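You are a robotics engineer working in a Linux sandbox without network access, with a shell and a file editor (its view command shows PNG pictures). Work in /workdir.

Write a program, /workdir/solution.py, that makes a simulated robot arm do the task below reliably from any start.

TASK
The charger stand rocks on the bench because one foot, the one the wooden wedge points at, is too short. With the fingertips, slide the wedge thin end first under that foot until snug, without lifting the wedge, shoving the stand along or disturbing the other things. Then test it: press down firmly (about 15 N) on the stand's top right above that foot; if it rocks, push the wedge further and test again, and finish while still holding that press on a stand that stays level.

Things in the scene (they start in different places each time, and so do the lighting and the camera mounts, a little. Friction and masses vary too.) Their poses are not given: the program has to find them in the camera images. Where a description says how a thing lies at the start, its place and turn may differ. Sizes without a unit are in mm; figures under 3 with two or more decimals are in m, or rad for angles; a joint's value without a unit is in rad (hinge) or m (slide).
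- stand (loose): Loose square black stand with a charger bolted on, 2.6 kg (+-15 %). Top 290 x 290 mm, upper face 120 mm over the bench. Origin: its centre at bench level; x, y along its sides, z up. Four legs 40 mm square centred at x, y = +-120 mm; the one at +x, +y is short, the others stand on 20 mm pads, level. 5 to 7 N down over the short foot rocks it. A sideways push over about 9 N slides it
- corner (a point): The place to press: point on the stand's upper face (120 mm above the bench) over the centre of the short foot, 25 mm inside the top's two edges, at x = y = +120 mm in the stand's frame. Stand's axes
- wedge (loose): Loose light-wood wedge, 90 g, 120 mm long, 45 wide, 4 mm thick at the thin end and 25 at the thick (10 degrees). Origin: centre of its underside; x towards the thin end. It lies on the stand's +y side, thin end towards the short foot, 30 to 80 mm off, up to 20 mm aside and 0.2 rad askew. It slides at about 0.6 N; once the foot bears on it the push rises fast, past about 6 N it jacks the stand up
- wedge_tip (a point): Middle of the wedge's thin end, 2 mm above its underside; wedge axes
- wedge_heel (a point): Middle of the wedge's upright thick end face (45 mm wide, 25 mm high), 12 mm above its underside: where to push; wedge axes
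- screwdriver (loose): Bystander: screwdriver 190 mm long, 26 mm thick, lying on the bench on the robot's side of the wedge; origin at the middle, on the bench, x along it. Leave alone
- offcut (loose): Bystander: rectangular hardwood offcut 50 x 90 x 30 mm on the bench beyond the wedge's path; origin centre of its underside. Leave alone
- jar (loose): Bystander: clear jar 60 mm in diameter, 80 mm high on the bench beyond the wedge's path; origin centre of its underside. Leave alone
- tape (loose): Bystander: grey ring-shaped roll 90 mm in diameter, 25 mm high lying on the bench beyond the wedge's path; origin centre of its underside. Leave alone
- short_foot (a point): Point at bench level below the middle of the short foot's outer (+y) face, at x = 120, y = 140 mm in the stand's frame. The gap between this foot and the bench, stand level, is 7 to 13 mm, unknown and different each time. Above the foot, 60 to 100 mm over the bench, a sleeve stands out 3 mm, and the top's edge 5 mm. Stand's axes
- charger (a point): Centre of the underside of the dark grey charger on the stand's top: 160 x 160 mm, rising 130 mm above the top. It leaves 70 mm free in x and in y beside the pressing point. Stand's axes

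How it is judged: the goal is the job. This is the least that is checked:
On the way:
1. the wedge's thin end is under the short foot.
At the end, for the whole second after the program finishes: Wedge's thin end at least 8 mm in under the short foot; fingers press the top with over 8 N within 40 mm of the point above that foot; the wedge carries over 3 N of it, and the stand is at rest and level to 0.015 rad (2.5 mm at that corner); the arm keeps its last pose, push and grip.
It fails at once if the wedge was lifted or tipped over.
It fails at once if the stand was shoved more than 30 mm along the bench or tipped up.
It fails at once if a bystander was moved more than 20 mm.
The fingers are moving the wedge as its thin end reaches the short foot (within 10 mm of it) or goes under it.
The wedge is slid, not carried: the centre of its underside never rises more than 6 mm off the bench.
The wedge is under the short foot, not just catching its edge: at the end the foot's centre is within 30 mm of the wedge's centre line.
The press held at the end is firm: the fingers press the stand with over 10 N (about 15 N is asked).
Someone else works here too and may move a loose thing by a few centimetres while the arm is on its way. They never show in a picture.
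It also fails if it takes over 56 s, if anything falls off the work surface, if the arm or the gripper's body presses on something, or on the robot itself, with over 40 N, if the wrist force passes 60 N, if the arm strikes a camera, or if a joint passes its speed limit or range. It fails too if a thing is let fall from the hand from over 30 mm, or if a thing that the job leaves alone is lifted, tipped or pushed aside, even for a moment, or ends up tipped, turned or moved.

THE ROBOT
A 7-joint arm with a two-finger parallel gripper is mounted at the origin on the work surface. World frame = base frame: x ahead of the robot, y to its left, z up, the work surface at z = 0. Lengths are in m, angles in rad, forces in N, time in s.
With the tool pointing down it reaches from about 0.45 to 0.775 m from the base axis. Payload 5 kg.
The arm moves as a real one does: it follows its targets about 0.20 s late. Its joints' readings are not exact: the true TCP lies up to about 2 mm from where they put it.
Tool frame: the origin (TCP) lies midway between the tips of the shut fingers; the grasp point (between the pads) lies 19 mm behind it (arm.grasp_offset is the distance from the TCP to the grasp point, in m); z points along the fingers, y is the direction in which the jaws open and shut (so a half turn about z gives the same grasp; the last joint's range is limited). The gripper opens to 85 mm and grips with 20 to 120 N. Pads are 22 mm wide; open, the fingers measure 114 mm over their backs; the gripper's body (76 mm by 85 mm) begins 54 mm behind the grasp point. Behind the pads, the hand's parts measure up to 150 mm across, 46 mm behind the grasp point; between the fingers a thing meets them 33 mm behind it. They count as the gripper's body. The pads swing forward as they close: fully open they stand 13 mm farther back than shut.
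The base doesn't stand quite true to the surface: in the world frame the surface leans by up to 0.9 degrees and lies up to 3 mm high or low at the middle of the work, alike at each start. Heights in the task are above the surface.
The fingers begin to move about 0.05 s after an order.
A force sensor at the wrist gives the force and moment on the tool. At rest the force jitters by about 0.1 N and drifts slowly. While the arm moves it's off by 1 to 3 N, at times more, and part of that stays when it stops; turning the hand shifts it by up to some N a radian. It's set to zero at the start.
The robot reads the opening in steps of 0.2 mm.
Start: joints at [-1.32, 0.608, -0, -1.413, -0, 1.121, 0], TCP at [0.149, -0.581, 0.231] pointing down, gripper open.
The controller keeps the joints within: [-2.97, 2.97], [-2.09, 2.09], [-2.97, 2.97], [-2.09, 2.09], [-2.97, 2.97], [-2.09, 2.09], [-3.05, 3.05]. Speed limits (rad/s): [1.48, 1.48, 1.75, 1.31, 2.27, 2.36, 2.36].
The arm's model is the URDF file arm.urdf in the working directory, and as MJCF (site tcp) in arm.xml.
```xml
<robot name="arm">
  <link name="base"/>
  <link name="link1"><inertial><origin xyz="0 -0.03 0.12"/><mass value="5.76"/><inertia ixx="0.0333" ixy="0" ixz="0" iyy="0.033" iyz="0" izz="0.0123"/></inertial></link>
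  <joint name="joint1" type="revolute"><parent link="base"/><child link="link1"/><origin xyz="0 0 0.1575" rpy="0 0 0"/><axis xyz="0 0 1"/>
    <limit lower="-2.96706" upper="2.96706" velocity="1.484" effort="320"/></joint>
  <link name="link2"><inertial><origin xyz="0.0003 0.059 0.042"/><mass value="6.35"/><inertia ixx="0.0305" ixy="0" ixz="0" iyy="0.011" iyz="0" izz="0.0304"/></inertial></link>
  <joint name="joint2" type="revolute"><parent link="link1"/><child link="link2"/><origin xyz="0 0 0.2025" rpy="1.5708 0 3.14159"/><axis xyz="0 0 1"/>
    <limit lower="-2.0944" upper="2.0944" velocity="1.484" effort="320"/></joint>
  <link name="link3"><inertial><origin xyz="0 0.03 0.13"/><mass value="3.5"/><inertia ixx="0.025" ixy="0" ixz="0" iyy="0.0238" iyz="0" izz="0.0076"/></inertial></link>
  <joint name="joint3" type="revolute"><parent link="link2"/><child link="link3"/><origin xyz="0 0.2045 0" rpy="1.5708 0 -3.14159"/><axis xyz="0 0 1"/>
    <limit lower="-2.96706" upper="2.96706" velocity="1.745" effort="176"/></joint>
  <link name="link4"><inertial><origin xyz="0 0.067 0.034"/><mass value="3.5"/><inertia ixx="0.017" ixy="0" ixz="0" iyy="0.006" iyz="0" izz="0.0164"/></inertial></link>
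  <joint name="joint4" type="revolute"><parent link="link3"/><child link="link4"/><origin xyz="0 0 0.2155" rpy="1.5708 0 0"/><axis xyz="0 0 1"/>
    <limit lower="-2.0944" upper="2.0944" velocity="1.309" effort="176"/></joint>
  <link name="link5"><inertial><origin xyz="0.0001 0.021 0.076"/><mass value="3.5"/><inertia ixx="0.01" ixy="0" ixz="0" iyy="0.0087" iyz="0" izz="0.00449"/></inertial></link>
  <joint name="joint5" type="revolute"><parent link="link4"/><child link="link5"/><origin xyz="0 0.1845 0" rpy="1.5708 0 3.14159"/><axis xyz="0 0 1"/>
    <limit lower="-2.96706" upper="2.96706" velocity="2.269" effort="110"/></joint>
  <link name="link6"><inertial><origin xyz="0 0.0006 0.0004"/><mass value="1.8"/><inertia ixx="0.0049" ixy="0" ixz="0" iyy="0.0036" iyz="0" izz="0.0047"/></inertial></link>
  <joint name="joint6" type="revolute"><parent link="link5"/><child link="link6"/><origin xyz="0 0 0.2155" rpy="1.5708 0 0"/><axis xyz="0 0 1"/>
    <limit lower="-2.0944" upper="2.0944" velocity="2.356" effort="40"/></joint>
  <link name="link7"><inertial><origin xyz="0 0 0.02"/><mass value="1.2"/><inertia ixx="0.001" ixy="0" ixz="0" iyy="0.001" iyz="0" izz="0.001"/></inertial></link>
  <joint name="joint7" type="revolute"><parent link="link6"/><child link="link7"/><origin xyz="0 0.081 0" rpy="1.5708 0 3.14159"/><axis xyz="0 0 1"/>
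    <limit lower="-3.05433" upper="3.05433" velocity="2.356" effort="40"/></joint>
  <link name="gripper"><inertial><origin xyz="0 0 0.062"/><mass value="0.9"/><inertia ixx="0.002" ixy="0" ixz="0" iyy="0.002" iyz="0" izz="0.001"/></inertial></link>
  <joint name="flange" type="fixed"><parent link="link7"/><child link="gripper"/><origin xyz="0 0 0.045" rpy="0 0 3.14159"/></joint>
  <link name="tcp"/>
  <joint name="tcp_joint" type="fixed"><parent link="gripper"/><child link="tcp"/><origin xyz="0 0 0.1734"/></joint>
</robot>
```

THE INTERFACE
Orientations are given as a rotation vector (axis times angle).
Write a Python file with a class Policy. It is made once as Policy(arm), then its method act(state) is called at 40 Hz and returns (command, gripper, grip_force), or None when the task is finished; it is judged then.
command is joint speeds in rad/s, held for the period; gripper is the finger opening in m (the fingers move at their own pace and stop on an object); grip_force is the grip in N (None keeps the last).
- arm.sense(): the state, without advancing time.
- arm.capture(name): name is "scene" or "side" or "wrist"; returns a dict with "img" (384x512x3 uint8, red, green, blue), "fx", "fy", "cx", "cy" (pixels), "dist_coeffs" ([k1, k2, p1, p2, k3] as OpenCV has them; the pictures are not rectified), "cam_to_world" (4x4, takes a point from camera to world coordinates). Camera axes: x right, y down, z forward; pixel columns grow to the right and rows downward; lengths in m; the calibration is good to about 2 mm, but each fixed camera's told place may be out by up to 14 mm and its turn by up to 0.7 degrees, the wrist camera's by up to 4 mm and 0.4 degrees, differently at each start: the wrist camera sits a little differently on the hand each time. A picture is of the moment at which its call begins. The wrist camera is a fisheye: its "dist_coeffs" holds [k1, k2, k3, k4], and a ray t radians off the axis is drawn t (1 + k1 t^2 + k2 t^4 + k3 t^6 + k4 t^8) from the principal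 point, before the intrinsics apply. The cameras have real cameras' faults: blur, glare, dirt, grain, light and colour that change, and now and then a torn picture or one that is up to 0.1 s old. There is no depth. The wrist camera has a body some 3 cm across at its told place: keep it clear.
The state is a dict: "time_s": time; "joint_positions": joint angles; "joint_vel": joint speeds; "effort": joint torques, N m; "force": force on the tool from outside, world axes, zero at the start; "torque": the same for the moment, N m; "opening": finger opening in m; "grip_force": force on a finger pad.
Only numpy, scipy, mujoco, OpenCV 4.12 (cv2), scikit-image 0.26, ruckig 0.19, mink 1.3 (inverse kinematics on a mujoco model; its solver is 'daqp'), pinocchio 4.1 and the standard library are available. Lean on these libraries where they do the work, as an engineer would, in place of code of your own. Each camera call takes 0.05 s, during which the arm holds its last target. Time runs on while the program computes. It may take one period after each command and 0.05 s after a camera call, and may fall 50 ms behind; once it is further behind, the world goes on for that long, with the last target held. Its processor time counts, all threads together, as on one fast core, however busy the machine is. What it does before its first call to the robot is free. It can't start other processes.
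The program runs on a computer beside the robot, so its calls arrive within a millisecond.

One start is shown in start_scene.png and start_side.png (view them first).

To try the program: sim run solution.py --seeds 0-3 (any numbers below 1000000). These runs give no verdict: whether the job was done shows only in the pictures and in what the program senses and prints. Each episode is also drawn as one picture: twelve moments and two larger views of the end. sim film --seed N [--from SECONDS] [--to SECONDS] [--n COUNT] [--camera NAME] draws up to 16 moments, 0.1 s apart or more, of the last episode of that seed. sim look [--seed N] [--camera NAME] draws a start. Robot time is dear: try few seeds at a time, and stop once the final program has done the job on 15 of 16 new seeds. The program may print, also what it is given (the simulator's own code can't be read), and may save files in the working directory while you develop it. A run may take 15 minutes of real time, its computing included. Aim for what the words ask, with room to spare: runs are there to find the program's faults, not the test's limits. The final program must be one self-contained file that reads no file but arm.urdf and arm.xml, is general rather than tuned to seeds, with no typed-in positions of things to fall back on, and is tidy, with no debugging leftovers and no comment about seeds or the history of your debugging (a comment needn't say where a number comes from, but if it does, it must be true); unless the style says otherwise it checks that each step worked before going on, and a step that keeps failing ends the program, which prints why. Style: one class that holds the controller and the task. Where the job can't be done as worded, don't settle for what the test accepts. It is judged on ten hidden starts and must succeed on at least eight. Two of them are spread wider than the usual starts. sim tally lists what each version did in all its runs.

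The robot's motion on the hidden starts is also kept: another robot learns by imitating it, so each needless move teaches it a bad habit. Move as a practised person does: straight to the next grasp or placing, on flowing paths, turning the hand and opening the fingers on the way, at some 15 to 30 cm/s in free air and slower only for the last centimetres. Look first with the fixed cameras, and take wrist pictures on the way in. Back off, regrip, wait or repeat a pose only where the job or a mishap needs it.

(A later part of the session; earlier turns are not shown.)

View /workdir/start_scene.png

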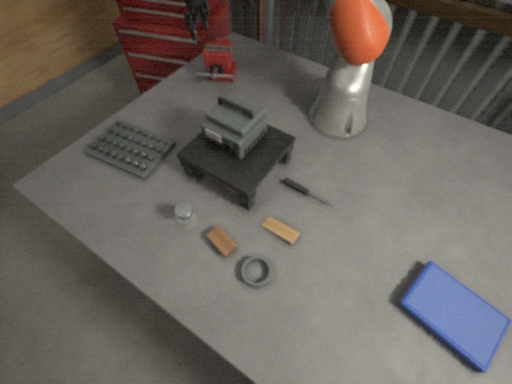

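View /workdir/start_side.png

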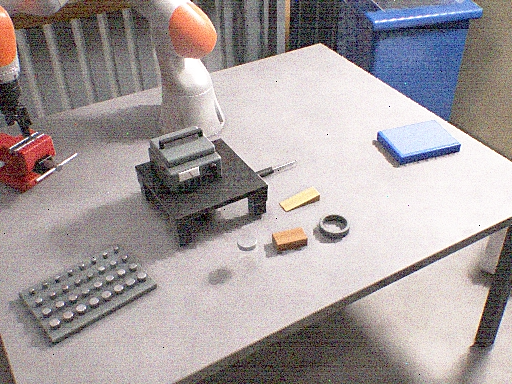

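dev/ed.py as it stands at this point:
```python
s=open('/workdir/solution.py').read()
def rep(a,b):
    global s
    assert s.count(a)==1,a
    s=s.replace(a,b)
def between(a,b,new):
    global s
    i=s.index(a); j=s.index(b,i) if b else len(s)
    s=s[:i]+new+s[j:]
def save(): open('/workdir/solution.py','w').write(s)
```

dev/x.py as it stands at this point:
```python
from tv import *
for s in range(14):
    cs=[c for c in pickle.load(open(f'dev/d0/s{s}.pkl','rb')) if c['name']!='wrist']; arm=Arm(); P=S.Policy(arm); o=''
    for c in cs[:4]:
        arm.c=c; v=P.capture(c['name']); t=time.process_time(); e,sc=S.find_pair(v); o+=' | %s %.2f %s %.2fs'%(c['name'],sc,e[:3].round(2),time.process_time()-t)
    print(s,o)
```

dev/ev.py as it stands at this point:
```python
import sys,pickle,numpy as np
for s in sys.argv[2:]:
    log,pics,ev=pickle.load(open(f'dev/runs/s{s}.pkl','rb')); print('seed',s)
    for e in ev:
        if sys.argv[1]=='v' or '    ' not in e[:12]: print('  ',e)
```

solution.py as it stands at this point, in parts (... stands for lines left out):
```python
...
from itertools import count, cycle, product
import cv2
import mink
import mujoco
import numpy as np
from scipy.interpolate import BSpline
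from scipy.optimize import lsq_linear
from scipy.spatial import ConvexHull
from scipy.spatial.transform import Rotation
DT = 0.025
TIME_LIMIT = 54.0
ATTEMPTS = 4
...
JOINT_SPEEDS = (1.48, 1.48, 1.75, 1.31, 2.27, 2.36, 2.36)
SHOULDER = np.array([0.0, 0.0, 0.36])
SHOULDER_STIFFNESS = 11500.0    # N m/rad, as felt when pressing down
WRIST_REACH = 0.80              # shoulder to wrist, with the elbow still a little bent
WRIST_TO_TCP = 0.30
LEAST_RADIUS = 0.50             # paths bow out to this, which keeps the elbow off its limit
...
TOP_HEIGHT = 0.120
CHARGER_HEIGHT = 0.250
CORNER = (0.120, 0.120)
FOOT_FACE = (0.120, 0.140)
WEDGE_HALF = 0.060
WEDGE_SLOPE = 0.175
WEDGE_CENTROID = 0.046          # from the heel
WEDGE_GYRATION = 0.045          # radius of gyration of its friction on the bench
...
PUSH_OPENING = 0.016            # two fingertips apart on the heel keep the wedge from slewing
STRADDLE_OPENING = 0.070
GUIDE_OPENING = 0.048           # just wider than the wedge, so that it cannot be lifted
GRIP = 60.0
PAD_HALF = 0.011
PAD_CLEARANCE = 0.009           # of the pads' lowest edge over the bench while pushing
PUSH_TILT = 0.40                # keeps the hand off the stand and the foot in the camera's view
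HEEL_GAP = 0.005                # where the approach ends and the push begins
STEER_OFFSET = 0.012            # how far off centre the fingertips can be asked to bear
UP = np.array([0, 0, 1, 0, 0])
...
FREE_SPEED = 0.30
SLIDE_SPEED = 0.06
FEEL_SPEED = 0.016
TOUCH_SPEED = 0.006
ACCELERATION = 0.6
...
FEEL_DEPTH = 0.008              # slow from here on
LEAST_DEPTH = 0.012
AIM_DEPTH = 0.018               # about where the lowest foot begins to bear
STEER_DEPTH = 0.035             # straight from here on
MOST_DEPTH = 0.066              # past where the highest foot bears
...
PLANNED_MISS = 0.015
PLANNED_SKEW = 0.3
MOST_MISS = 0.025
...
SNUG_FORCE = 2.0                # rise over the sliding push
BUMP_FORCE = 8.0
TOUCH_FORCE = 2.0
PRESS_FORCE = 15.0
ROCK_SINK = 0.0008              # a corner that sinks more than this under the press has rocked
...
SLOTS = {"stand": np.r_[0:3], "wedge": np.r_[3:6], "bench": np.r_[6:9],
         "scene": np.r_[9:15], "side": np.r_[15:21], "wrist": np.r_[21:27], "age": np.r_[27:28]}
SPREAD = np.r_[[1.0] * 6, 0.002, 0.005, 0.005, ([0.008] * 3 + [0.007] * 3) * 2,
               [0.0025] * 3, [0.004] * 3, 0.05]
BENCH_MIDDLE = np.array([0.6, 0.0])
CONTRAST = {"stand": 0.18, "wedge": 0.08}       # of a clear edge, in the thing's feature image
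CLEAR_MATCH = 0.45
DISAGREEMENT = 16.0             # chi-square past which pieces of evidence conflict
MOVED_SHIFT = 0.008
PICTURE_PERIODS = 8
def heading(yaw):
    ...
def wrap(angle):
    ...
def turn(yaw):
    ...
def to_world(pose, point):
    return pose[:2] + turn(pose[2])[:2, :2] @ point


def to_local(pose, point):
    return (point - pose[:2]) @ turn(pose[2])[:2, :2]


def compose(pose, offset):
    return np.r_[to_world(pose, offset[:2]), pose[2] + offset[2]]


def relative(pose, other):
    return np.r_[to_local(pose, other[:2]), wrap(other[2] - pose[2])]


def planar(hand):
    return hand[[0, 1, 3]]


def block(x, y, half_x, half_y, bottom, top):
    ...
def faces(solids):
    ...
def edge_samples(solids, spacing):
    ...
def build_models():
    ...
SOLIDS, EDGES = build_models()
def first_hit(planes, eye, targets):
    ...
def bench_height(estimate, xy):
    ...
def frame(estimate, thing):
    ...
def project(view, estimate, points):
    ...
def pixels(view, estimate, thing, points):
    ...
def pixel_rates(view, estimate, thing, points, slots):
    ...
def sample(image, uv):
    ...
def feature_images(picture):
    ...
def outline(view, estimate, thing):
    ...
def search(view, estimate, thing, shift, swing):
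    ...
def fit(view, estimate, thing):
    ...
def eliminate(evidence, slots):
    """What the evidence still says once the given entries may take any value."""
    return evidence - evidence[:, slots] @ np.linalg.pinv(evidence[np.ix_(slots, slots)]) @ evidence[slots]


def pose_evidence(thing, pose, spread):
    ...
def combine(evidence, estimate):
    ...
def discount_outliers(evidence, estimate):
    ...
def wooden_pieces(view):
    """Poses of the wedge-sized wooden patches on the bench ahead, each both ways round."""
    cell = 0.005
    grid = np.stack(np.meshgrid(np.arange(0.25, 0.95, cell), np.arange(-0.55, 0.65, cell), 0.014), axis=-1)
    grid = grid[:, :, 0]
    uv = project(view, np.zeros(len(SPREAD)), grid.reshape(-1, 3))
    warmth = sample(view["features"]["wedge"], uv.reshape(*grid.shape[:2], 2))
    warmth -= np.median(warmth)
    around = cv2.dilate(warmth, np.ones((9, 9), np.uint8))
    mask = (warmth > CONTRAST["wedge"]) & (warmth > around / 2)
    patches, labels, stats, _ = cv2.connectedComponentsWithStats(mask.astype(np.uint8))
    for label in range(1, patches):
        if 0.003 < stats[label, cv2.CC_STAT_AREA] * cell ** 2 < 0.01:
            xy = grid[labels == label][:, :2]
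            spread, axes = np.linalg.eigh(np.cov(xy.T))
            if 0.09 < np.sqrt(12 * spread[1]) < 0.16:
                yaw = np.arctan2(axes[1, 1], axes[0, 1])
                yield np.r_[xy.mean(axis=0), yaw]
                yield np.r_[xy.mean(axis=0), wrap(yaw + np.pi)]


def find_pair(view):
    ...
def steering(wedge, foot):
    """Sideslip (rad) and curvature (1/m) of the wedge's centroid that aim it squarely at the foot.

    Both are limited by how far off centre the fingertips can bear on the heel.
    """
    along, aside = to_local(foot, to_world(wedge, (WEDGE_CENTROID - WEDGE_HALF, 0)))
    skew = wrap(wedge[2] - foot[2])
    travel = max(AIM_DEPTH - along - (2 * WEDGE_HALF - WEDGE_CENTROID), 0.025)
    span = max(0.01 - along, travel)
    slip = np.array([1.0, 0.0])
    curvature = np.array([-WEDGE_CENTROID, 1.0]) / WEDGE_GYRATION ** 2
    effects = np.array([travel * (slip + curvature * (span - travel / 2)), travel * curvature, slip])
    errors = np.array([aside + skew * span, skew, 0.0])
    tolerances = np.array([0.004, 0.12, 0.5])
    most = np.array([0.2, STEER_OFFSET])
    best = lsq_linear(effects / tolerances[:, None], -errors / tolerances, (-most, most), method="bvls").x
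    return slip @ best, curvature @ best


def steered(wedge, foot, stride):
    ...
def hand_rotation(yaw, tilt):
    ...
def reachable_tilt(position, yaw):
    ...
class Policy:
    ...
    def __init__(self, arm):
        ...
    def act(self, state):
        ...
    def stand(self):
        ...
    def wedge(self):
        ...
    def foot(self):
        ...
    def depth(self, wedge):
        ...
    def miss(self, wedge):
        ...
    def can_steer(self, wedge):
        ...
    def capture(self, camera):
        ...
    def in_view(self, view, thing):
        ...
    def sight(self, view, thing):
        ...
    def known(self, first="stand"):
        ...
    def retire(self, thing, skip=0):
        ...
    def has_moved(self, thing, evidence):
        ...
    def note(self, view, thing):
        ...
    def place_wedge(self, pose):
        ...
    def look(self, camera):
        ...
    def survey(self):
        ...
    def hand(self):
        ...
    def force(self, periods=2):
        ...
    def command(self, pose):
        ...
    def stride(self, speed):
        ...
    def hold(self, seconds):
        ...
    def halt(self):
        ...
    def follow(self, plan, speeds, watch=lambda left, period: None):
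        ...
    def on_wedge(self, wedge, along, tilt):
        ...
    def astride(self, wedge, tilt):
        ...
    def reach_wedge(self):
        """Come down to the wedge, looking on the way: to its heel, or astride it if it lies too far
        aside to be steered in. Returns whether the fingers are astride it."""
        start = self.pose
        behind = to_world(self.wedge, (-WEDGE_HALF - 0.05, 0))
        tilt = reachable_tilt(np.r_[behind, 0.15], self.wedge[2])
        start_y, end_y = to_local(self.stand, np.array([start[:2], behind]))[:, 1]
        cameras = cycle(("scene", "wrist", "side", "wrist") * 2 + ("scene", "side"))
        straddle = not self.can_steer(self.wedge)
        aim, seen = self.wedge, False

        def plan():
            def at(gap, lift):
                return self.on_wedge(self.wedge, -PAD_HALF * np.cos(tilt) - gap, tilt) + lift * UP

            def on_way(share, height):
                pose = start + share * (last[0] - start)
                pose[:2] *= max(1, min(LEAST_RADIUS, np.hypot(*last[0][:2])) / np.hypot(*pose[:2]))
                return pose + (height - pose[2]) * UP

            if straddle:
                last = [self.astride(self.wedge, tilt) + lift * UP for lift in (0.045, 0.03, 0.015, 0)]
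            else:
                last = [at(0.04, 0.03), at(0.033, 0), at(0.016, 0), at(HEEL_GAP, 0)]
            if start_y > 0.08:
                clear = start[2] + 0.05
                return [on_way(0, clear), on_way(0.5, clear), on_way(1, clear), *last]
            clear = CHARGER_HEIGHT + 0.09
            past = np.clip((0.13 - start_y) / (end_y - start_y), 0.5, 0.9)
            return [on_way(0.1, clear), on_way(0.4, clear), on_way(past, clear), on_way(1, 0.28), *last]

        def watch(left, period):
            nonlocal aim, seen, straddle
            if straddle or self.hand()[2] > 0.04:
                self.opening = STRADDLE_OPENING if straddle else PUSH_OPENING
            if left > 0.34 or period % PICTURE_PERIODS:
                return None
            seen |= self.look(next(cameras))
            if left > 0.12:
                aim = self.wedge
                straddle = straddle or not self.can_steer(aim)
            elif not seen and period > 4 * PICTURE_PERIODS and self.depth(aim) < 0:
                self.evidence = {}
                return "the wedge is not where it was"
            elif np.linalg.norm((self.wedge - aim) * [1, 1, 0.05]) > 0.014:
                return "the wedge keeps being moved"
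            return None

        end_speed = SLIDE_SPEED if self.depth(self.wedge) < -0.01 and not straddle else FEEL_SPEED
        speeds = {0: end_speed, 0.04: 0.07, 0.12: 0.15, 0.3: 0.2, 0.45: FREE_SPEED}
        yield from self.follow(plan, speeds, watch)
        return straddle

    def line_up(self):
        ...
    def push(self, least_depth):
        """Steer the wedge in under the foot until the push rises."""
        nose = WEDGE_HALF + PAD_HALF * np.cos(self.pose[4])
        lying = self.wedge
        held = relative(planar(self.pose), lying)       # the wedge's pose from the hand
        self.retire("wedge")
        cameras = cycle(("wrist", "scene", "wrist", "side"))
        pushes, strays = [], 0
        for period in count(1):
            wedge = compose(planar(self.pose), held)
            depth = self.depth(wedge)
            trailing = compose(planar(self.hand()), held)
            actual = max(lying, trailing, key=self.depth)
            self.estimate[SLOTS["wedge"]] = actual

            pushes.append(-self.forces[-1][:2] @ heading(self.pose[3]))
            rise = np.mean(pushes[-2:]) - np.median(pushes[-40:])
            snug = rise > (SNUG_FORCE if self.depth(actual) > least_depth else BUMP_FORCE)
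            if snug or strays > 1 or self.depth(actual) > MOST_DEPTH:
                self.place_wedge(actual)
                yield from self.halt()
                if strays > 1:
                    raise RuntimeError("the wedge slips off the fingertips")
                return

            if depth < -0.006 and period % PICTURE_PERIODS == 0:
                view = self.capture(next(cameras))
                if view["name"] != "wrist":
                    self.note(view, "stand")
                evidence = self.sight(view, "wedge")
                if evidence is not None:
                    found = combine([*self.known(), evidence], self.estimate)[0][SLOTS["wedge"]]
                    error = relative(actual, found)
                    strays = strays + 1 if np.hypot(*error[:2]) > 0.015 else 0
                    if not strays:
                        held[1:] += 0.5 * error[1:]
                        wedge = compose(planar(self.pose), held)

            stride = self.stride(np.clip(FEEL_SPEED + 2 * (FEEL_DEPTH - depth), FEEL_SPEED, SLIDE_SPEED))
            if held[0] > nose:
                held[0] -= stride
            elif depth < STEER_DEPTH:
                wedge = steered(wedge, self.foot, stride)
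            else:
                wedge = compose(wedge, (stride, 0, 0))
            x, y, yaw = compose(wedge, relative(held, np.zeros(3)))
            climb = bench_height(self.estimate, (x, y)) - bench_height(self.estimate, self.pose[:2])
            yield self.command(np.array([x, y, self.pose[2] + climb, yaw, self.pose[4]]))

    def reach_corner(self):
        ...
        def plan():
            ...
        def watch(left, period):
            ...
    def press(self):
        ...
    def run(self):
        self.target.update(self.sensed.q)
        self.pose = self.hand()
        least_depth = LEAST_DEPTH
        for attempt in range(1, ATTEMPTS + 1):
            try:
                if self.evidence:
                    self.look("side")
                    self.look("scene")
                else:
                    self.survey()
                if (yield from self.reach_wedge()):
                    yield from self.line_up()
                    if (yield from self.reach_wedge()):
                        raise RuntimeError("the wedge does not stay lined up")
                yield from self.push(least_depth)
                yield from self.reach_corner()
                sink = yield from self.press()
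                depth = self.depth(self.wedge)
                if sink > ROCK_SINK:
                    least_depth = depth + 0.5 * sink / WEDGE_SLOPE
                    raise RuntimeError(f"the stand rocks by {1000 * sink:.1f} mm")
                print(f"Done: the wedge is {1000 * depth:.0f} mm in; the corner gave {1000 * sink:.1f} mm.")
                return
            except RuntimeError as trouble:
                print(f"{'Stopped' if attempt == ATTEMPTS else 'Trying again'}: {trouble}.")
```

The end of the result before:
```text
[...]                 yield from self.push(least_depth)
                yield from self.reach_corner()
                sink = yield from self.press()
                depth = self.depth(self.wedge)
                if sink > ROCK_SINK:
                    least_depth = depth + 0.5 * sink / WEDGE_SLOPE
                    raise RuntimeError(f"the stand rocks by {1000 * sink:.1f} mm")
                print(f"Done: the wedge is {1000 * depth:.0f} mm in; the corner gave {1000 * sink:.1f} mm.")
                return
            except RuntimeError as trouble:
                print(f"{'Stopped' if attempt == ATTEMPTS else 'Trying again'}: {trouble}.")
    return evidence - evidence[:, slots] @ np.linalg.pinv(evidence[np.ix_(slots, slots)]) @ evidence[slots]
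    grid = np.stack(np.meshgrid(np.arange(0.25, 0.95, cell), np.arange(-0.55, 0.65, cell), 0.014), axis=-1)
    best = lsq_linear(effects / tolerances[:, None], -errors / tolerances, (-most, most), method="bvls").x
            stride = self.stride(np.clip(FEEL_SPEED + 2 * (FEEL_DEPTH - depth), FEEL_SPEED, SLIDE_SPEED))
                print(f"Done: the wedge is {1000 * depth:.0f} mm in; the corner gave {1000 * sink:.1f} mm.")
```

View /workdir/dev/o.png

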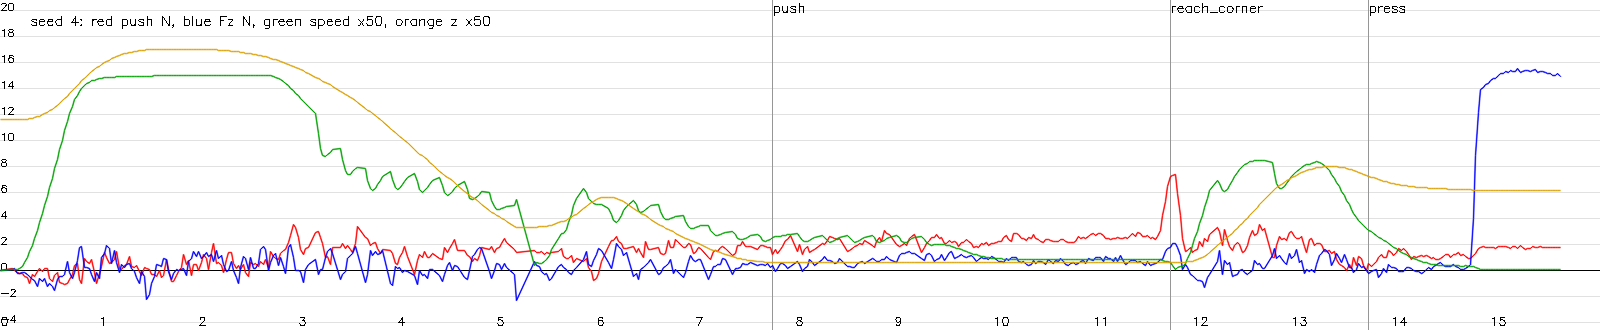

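```bash
cd /workdir/dev; python - <<'E'
from ed import *
rep("aim, seen = self.wedge, False","aim, seen = self.estimate[:6], False")
rep('''                aim = self.wedge
                straddle = straddle or not self.can_steer(aim)
            elif not seen and period > 4 * PICTURE_PERIODS and self.depth(aim) < 0:''','''                aim = self.estimate[:6]
                straddle = straddle or not self.can_steer(self.wedge)
            elif not seen and period > 4 * PICTURE_PERIODS and self.depth(self.wedge) < 0:''')
rep('''            elif np.linalg.norm((self.wedge - aim) * [1, 1, 0.05]) > 0.014:
                return "the wedge keeps being moved"
''','''            elif np.max(abs(self.estimate[:6] - aim) * ([1, 1, 0.05] * 2)) > 0.012:
                return "something was moved as the fingers came down"
''')
rep("clear = start[2] + 0.05","clear = TOP_HEIGHT + 0.05 if start_y < 0.18 else max(start[2], 0.06)")
rep('''            if start_y > 0.08:
''','''            if start_y > 0.08:      # already past the charger
''')
rep('''                if strays > 1:
                    raise RuntimeError("the wedge slips off the fingertips")
                return
''','''                if snug:
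                    return
                raise RuntimeError("the wedge slips off the fingertips" if strays > 1
                                   else "the foot never bears on the wedge")
''')
rep('''    return evidence - evidence[:, slots] @ np.linalg.pinv(evidence[np.ix_(slots, slots)]) @ evidence[slots]
''','''    rows = evidence[slots]
    return evidence - rows.T @ np.linalg.pinv(rows[:, slots]) @ rows
''')
rep('''    grid = np.stack(np.meshgrid(np.arange(0.25, 0.95, cell), np.arange(-0.55, 0.65, cell), 0.014), axis=-1)
    grid = grid[:, :, 0]
''','''    x, y = np.meshgrid(np.arange(0.25, 0.95, cell), np.arange(-0.55, 0.65, cell))
    grid = np.dstack([x, y, np.full_like(x, 0.014)])
''')
rep('''    best = lsq_linear(effects / tolerances[:, None], -errors / tolerances, (-most, most), method="bvls").x
''','''    best = lsq_linear(effects / tolerances[:, None], -errors / tolerances, (-most, most), "bvls").x
''')
rep("stride = self.stride(np.clip(FEEL_SPEED + 2 * (FEEL_DEPTH - depth), FEEL_SPEED, SLIDE_SPEED))","stride = self.stride(min(FEEL_SPEED + 2 * max(FEEL_DEPTH - depth, 0), SLIDE_SPEED))")
rep('''f"Done: the wedge is {1000 * depth:.0f} mm in; the corner gave {1000 * sink:.1f} mm."''','''f"Done: wedge {1000 * depth:.0f} mm in, the corner gave {1000 * sink:.1f} mm."''')
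rep('''def compose(pose, offset):
''','''def compose(pose, offset):
    """The world pose of something placed at offset in the frame of pose."""
''')
rep('''def relative(pose, other):
''','''def relative(pose, other):
    """The other pose in the frame of pose."""
''')
rep('''    slip = np.array([1.0, 0.0])
''','''    # The two unknowns are the sideslip and the offset at which the push bears on the heel.
    slip = np.array([1.0, 0.0])
''')
save()
E
cd ..; cat > dev/x.py <<'E'
import pickle,numpy as np,glob,sys
sys.path.insert(0,'.'); import solution as S
for s in range(14):
    log,_,_=pickle.load(open(f'dev/runs/s{s}.pkl','rb')); F=np.array([l['f'] for l in log])
    I=[i for i,l in enumerate(log) if l['ph']=='push']; I=[i for k,i in enumerate(I) if i-k==I[0]]
    p=np.array([-log[i]['f'][:2]@S.heading(log[i]['hand'][3]) for i in I+list(range(I[-1]+1,I[-1]+6))])
    r=np.array([p[max(k-1,0):k+1].mean()-np.median(p[max(0,k-39):k+1]) for k in range(len(p))])
    d=np.array([np.linalg.norm(log[i]['hand'][:2]-log[I[-1]]['hand'][:2]) for i in I])
    J=[i for i,l in enumerate(log) if l['ph']=='press']; z=[]
    for i in J:
        x=F[i,2]-np.median(F[i-15:i+1,2])
        if x>2: break
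        z.append(x)
    jolt=max(np.linalg.norm(F[i-1:i+1].mean(0)-np.median(F[i-19:i+1],0)) for i in range(20,len(log)) if log[i-30]['ph']==log[i]['ph'] and log[i]['ph'].startswith('reach'))
    print(s,'noise rise %.2f  snug peak %.1f  touch noise %.2f  jolt %.1f'%(r[:len(I)][(d>.004)&(d<.04)].max(),r.max(),max(z[:-1]),jolt))
E
python dev/x.py; OMP_NUM_THREADS=1 python dev/kin.py | grep -c Done; sim run solution.py --seeds 100-107
```

```text
0 noise rise 0.47  snug peak 5.4  touch noise 0.40  jolt 2.6
1 noise rise 0.52  snug peak 5.7  touch noise 0.11  jolt 3.8
2 noise rise 0.33  snug peak 4.7  touch noise 0.36  jolt 2.3
3 noise rise 0.42  snug peak 4.6  touch noise 0.37  jolt 2.4
4 noise rise 0.66  snug peak 4.8  touch noise 0.47  jolt 2.6
5 noise rise 0.42  snug peak 5.1  touch noise 0.41  jolt 3.7
6 noise rise 0.37  snug peak 5.1  touch noise 0.43  jolt 2.4
7 noise rise 0.26  snug peak 5.4  touch noise 0.43  jolt 3.1
8 noise rise 0.30  snug peak 0.5  touch noise 0.45  jolt 2.8
9 noise rise 0.33  snug peak 3.9  touch noise 0.58  jolt 2.9
10 noise rise 0.48  snug peak 0.5  touch noise 0.33  jolt 2.9
11 noise rise 0.40  snug peak 4.0  touch noise 0.42  jolt 2.5
12 noise rise 0.42  snug peak 5.2  touch noise 0.29  jolt 2.4
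13 noise rise 0.62  snug peak 4.5  touch noise 0.38  jolt 2.4
60
seed 100: ran (16.77 s, 0.12 s of it while the program computed)
  peaks (forces smoothed over 0.04 s; joint_speed as a share of its limit): {'wrist_N': 15.19, 'joint_speed': 0.49}
  printed:
    Done: wedge 53 mm in, the corner gave 0.2 mm.
seed 101: ran (16.0 s, 0.15 s of it while the program computed)
  peaks (forces smoothed over 0.04 s; joint_speed as a share of its limit): {'wrist_N': 15.49, 'joint_speed': 0.51}
  printed:
    Done: wedge 30 mm in, the corner gave 0.2 mm.
seed 102: ran (15.94 s, 0.12 s of it while the program computed)
  peaks (forces smoothed over 0.04 s; joint_speed as a share of its limit): {'wrist_N': 15.33, 'joint_speed': 0.5}
  printed:
    Done: wedge 41 mm in, the corner gave 0.2 mm.
seed 103: ran (15.37 s)
  peaks (forces smoothed over 0.04 s; joint_speed as a share of its limit): {'wrist_N': 16.53, 'joint_speed': 0.62}
  printed:
    Done: wedge 46 mm in, the corner gave 0.2 mm.
seed 104: ran (15.59 s, 0.07 s of it while the program computed)
  peaks (forces smoothed over 0.04 s; joint_speed as a share of its limit): {'wrist_N': 15.49, 'joint_speed': 0.51}
  printed:
    Done: wedge 31 mm in, the corner gave 0.2 mm.
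seed 105: ran (16.15 s, 0.07 s of it while the program computed)
  peaks (forces smoothed over 0.04 s; joint_speed as a share of its limit): {'wrist_N': 15.62, 'joint_speed': 0.52}
  printed:
    Done: wedge 31 mm in, the corner gave 0.2 mm.
seed 106: ran (16.52 s, 0.17 s of it while the program computed)
  peaks (forces smoothed over 0.04 s; joint_speed as a share of its limit): {'wrist_N': 15.17, 'joint_speed': 0.55}
  printed:
    Done: wedge 52 mm in, the corner gave 0.2 mm.
seed 107: ran (14.75 s)
  peaks (forces smoothed over 0.04 s; joint_speed as a share of its limit): {'wrist_N': 16.52, 'joint_speed': 0.5}
  printed:
    Done: wedge 34 mm in, the corner gave 0.1 mm.
seed 100 drawn, picture: /workdir/pics/film_51_100.png
seed 101 drawn, picture: /workdir/pics/film_51_101.png
seed 102 drawn, picture: /workdir/pics/film_51_102.png
seed 103 drawn, picture: /workdir/pics/film_51_103.png
seed 104 drawn, picture: /workdir/pics/film_51_104.png
seed 105 drawn, picture: /workdir/pics/film_51_105.png
seed 106 drawn, picture: /workdir/pics/film_51_106.png
seed 107 drawn, picture: /workdir/pics/film_51_107.png
8 run
```

```bash
cd /workdir; sim run solution.py --seeds 108-115 | grep -v -e printed -e drawn | sed 's/(forces smoothed.*limit)//'; python - <<'E'
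import cv2,glob,numpy as np
for k,seeds in enumerate((range(100,108),range(108,116))):
    ims=[]
    for s in seeds:
        im=cv2.imread(glob.glob(f'pics/film_*_{s}.png')[0])
        a=cv2.resize(im[795:1035,740:1060],(560,420),interpolation=2); b=cv2.resize(im[675:,60:520],(430,420))
        t=np.hstack([a,b]); cv2.putText(t,str(s),(5,22),0,.8,(0,255,255),2); ims.append(t)
    cv2.imwrite(f'dev/e{k}.png',np.vstack([np.hstack(ims[i:i+2]) for i in range(0,8,2)]))
E
sim tally solution.py
```

View /workdir/dev/e0.png

View /workdir/dev/e1.png

```text
seed 108: ran (14.93 s, 0.13 s of it while the program computed)
  peaks : {'wrist_N': 15.56, 'joint_speed': 0.51}
    Done: wedge 27 mm in, the corner gave 0.2 mm.
seed 109: ran (16.14 s, 0.12 s of it while the program computed)
  peaks : {'wrist_N': 15.41, 'joint_speed': 0.54}
    Done: wedge 41 mm in, the corner gave 0.2 mm.
seed 110: ran (14.4 s, 0.07 s of it while the program computed)
  peaks : {'wrist_N': 15.89, 'joint_speed': 0.51}
    Done: wedge 27 mm in, the corner gave 0.2 mm.
seed 111: ran (16.71 s, 0.11 s of it while the program computed)
  peaks : {'wrist_N': 17.98, 'joint_speed': 0.52}
    Done: wedge 45 mm in, the corner gave 0.1 mm.
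seed 112: ran (14.99 s, 0.07 s of it while the program computed)
  peaks : {'wrist_N': 15.66, 'joint_speed': 0.51}
    Done: wedge 21 mm in, the corner gave 0.2 mm.
seed 113: ran (15.53 s, 0.06 s of it while the program computed)
  peaks : {'wrist_N': 15.55, 'joint_speed': 0.5}
    Done: wedge 35 mm in, the corner gave 0.2 mm.
seed 114: ran (16.14 s, 0.09 s of it while the program computed)
  peaks : {'wrist_N': 15.45, 'joint_speed': 0.51}
    Done: wedge 38 mm in, the corner gave 0.2 mm.
seed 115: ran (13.99 s, 0.09 s of it while the program computed)
  peaks : {'wrist_N': 16.05, 'joint_speed': 0.5}
    Done: wedge 16 mm in, the corner gave 0.2 mm.
8 run
versions 1-1: 14 runs
version 2, dev/p1.py: 3 runs, on seeds 0-2; peak wrist force 4 N, highest fall 0 mm, largest shift of a thing to be left alone 0 mm
version 3, dev/dbg.py: 2 runs, on seeds 0-1; peak wrist force 18 N, highest fall 0 mm, largest shift of a thing to be left alone 0 mm
version 4, dev/dbg.py: 4 runs, on seeds 2-5; peak wrist force 15 N, highest fall 0 mm, largest shift of a thing to be left alone 0 mm
version 5, dev/dbg.py: 8 runs, on seeds 6-13; peak wrist force 20 N, highest fall 0 mm, largest shift of a thing to be left alone 0 mm
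version 6, dev/dbg.py: 1 runs, on seeds 11; peak wrist force 14 N, highest fall 0 mm, largest shift of a thing to be left alone 0 mm
version 7, dev/dbg.py: 2 runs, on seeds 8,10; peak wrist force 16 N, highest fall 0 mm, largest shift of a thing to be left alone 0 mm
version 8, dev/dbg.py: 2 runs, on seeds 7,9; peak wrist force 15 N, highest fall 0 mm, largest shift of a thing to be left alone 0 mm
version 9, dev/dbg.py: 2 runs, on seeds 0,6; peak wrist force 16 N, highest fall 0 mm, largest shift of a thing to be left alone 0 mm
version 10, dev/dbg.py: 2 runs, on seeds 0,12; peak wrist force 15 N, highest fall 0 mm, largest shift of a thing to be left alone 0 mm
version 11, dev/dbg.py: 2 runs, on seeds 3-4; peak wrist force 16 N, highest fall 0 mm, largest shift of a thing to be left alone 0 mm
version 12, dev/dbg.py: 1 runs, on seeds 4; peak wrist force 16 N, highest fall 0 mm, largest shift of a thing to be left alone 0 mm
version 13, solution.py as it stands: 16 runs, on seeds 100-115; peak wrist force 18 N, highest fall 0 mm, largest shift of a thing to be left alone 0 mm
```

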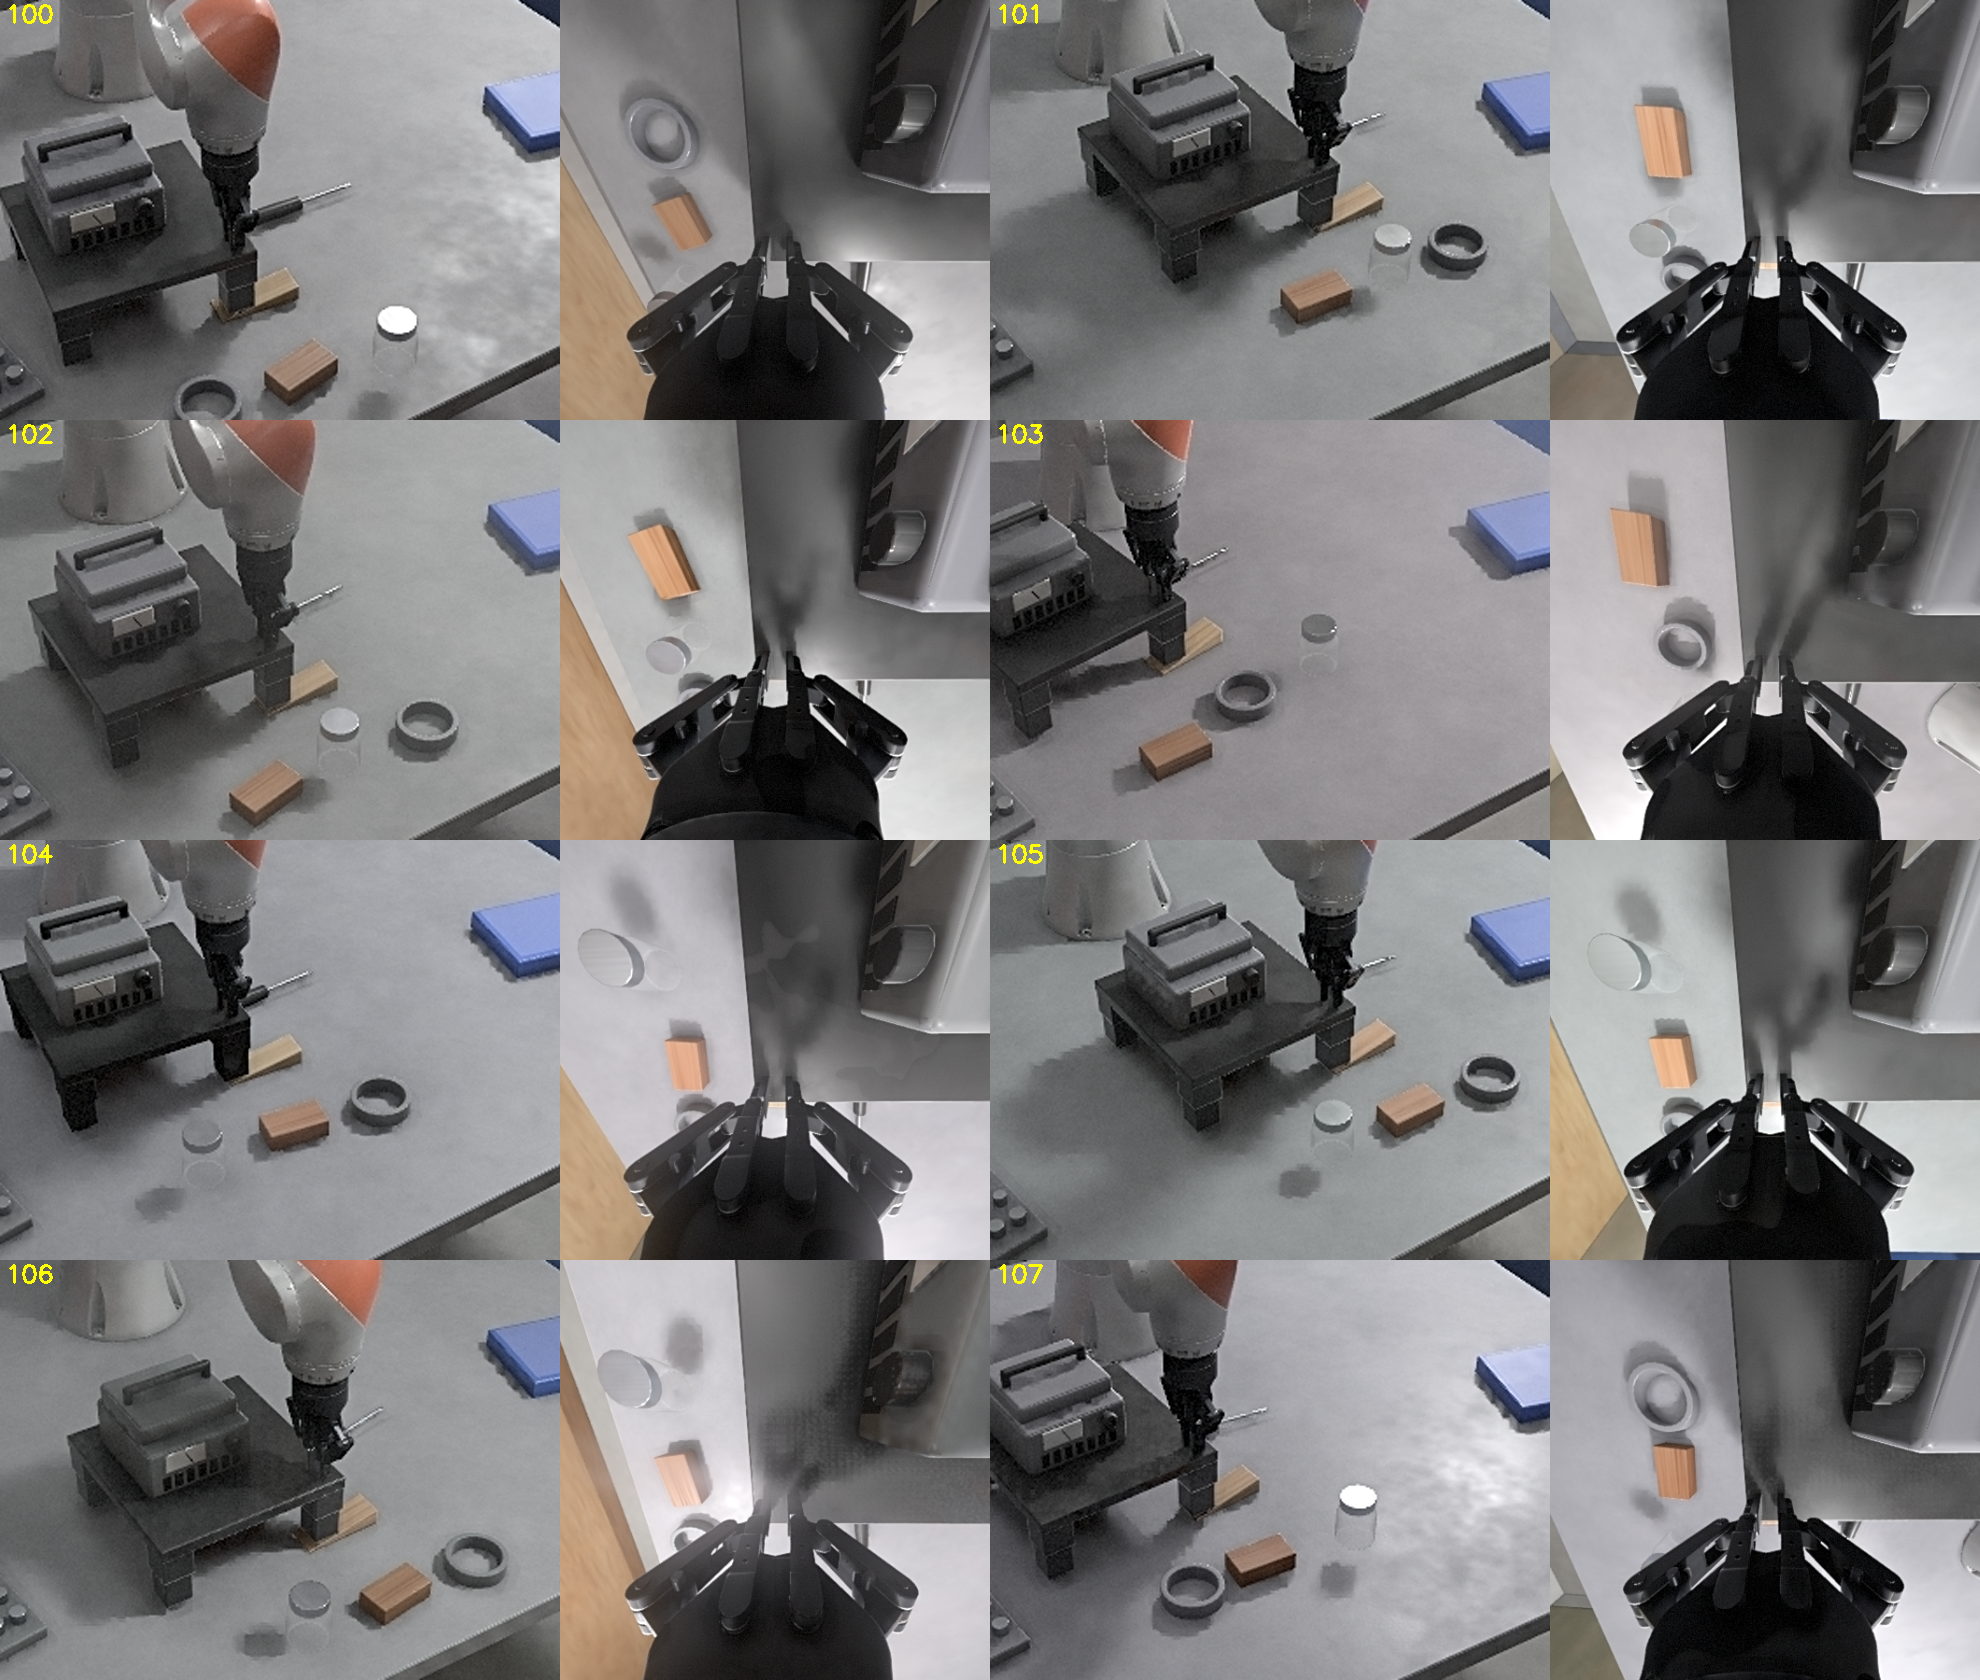

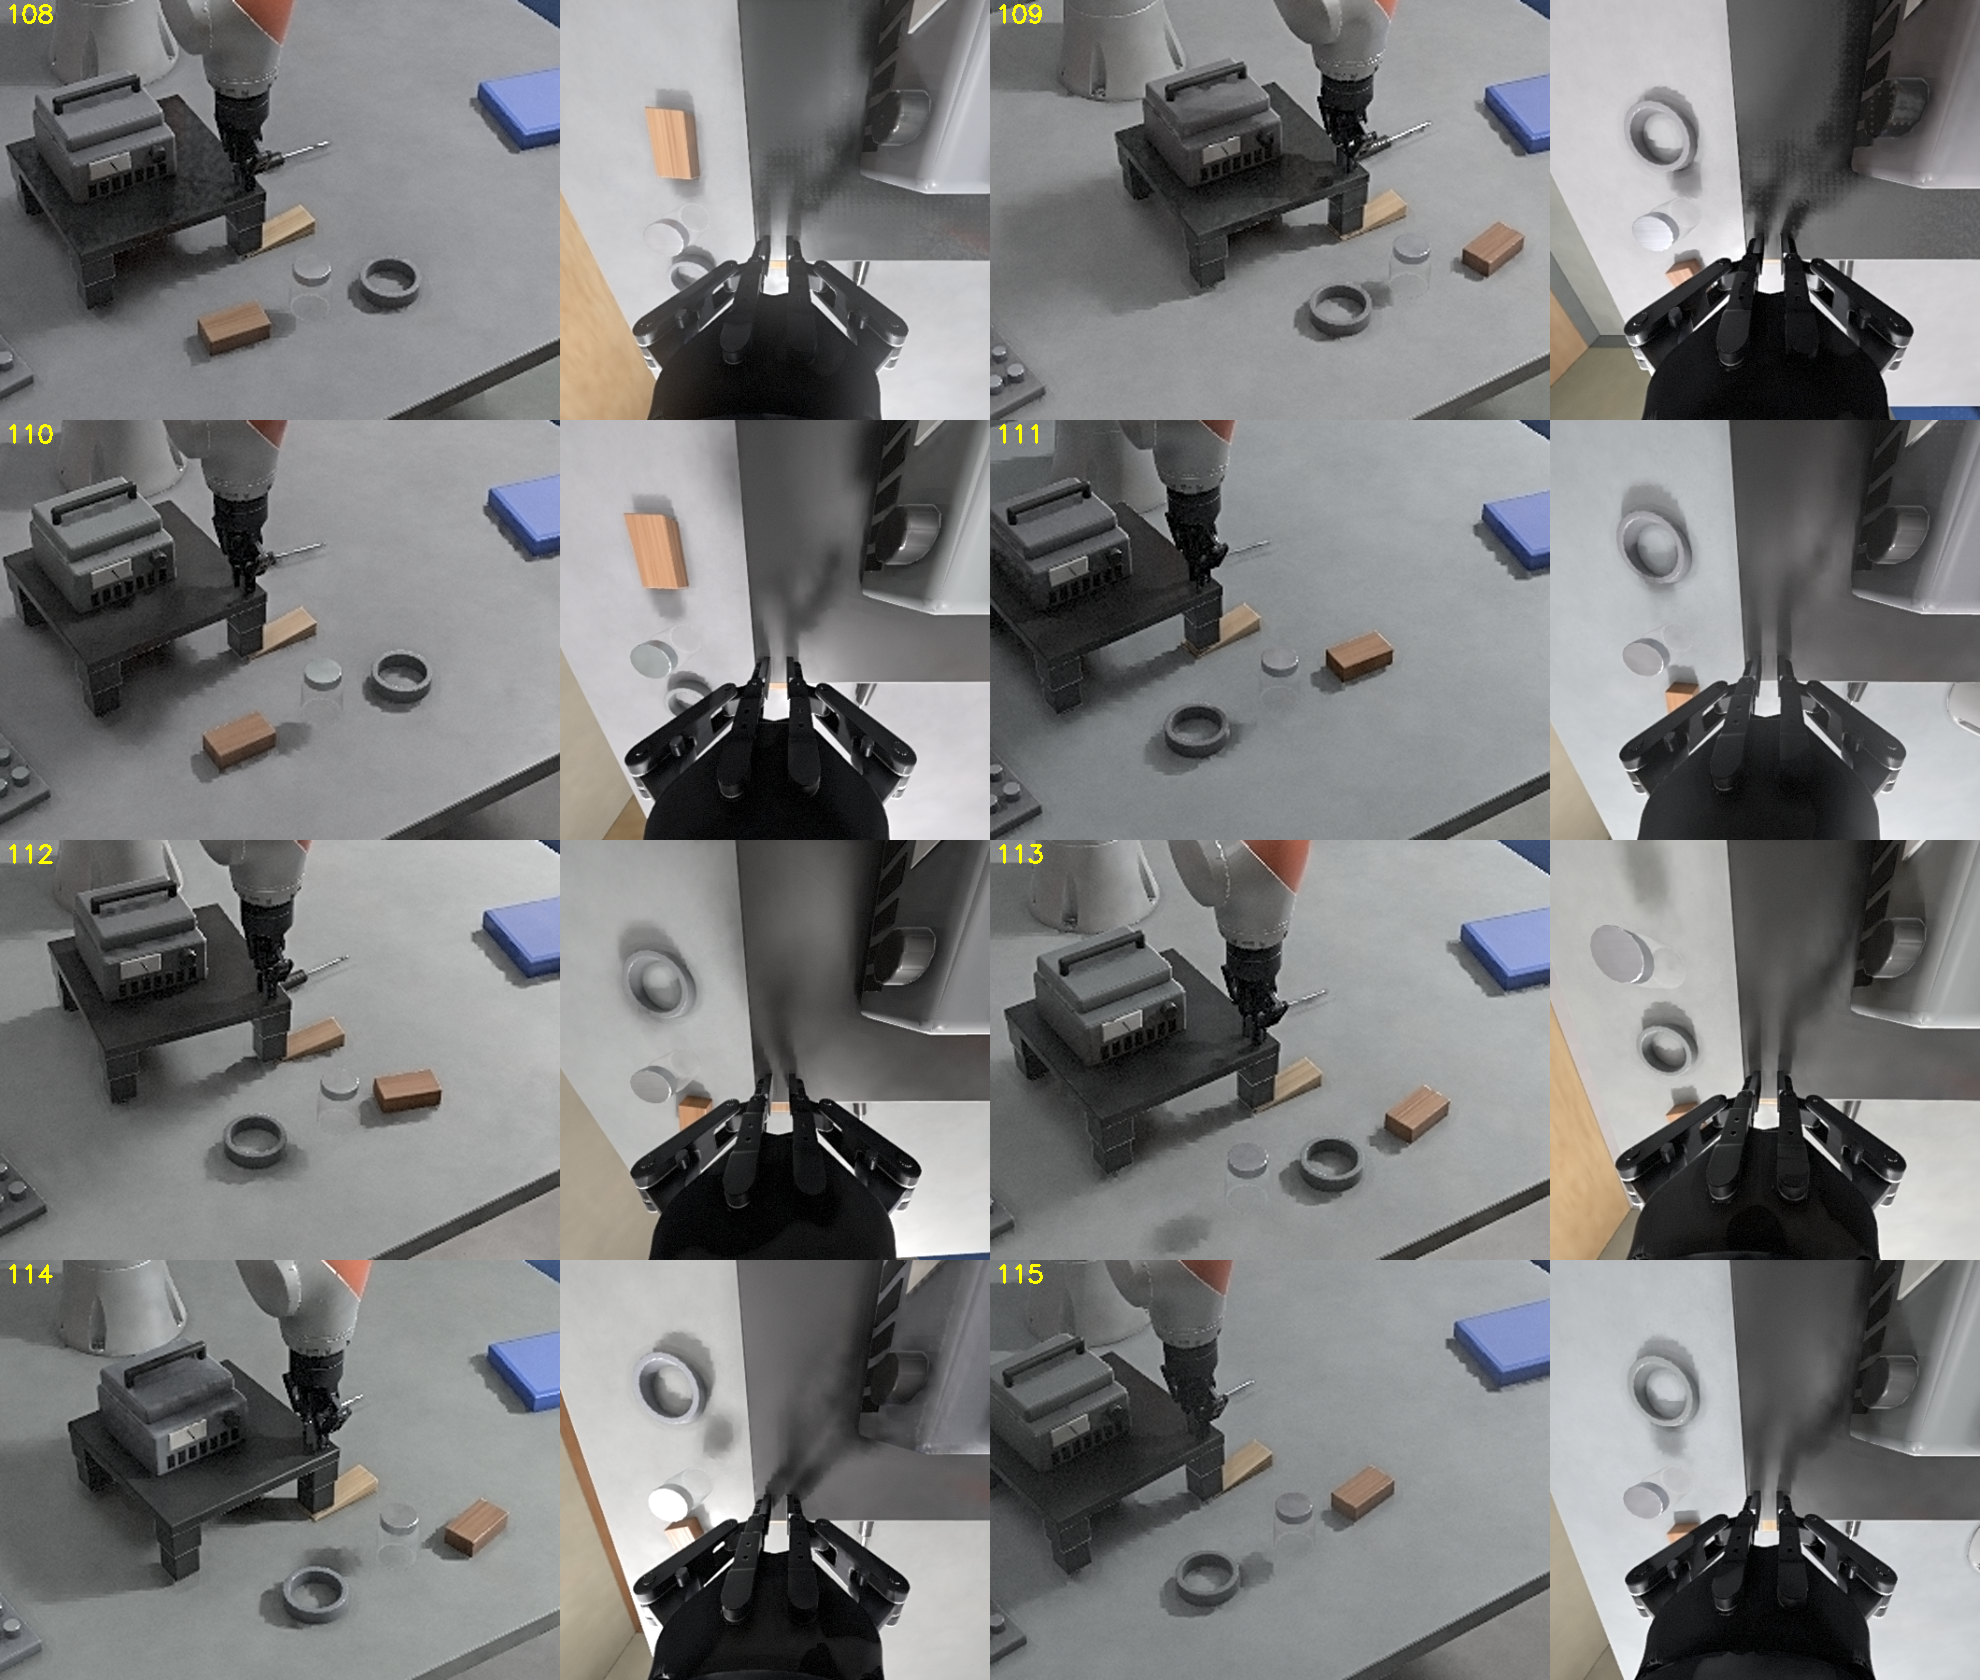

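```bash
cd /workdir; grep -n -i -E "dbg|seed|pickle|open\(|debug|Failure" solution.py; grep -n -E "^class |print\(" solution.py; for n in $(grep -oE "^[A-Z_]+ =" solution.py | tr -d ' =') $(grep -oE "def [a-z_]+" solution.py | cut -c5-); do [ $(grep -cw $n solution.py) -lt 2 ] && echo once: $n; done; wc -l solution.py; rm -rf __pycache__
```

```text
441:class Policy:
472:            print("Stopped: out of time.")
868:                print(f"Done: wedge {1000 * depth:.0f} mm in, the corner gave {1000 * sink:.1f} mm.")
871:                print(f"{'Stopped' if attempt == ATTEMPTS else 'Trying again'}: {trouble}.")
once: __init__
once: act
871 solution.py
```

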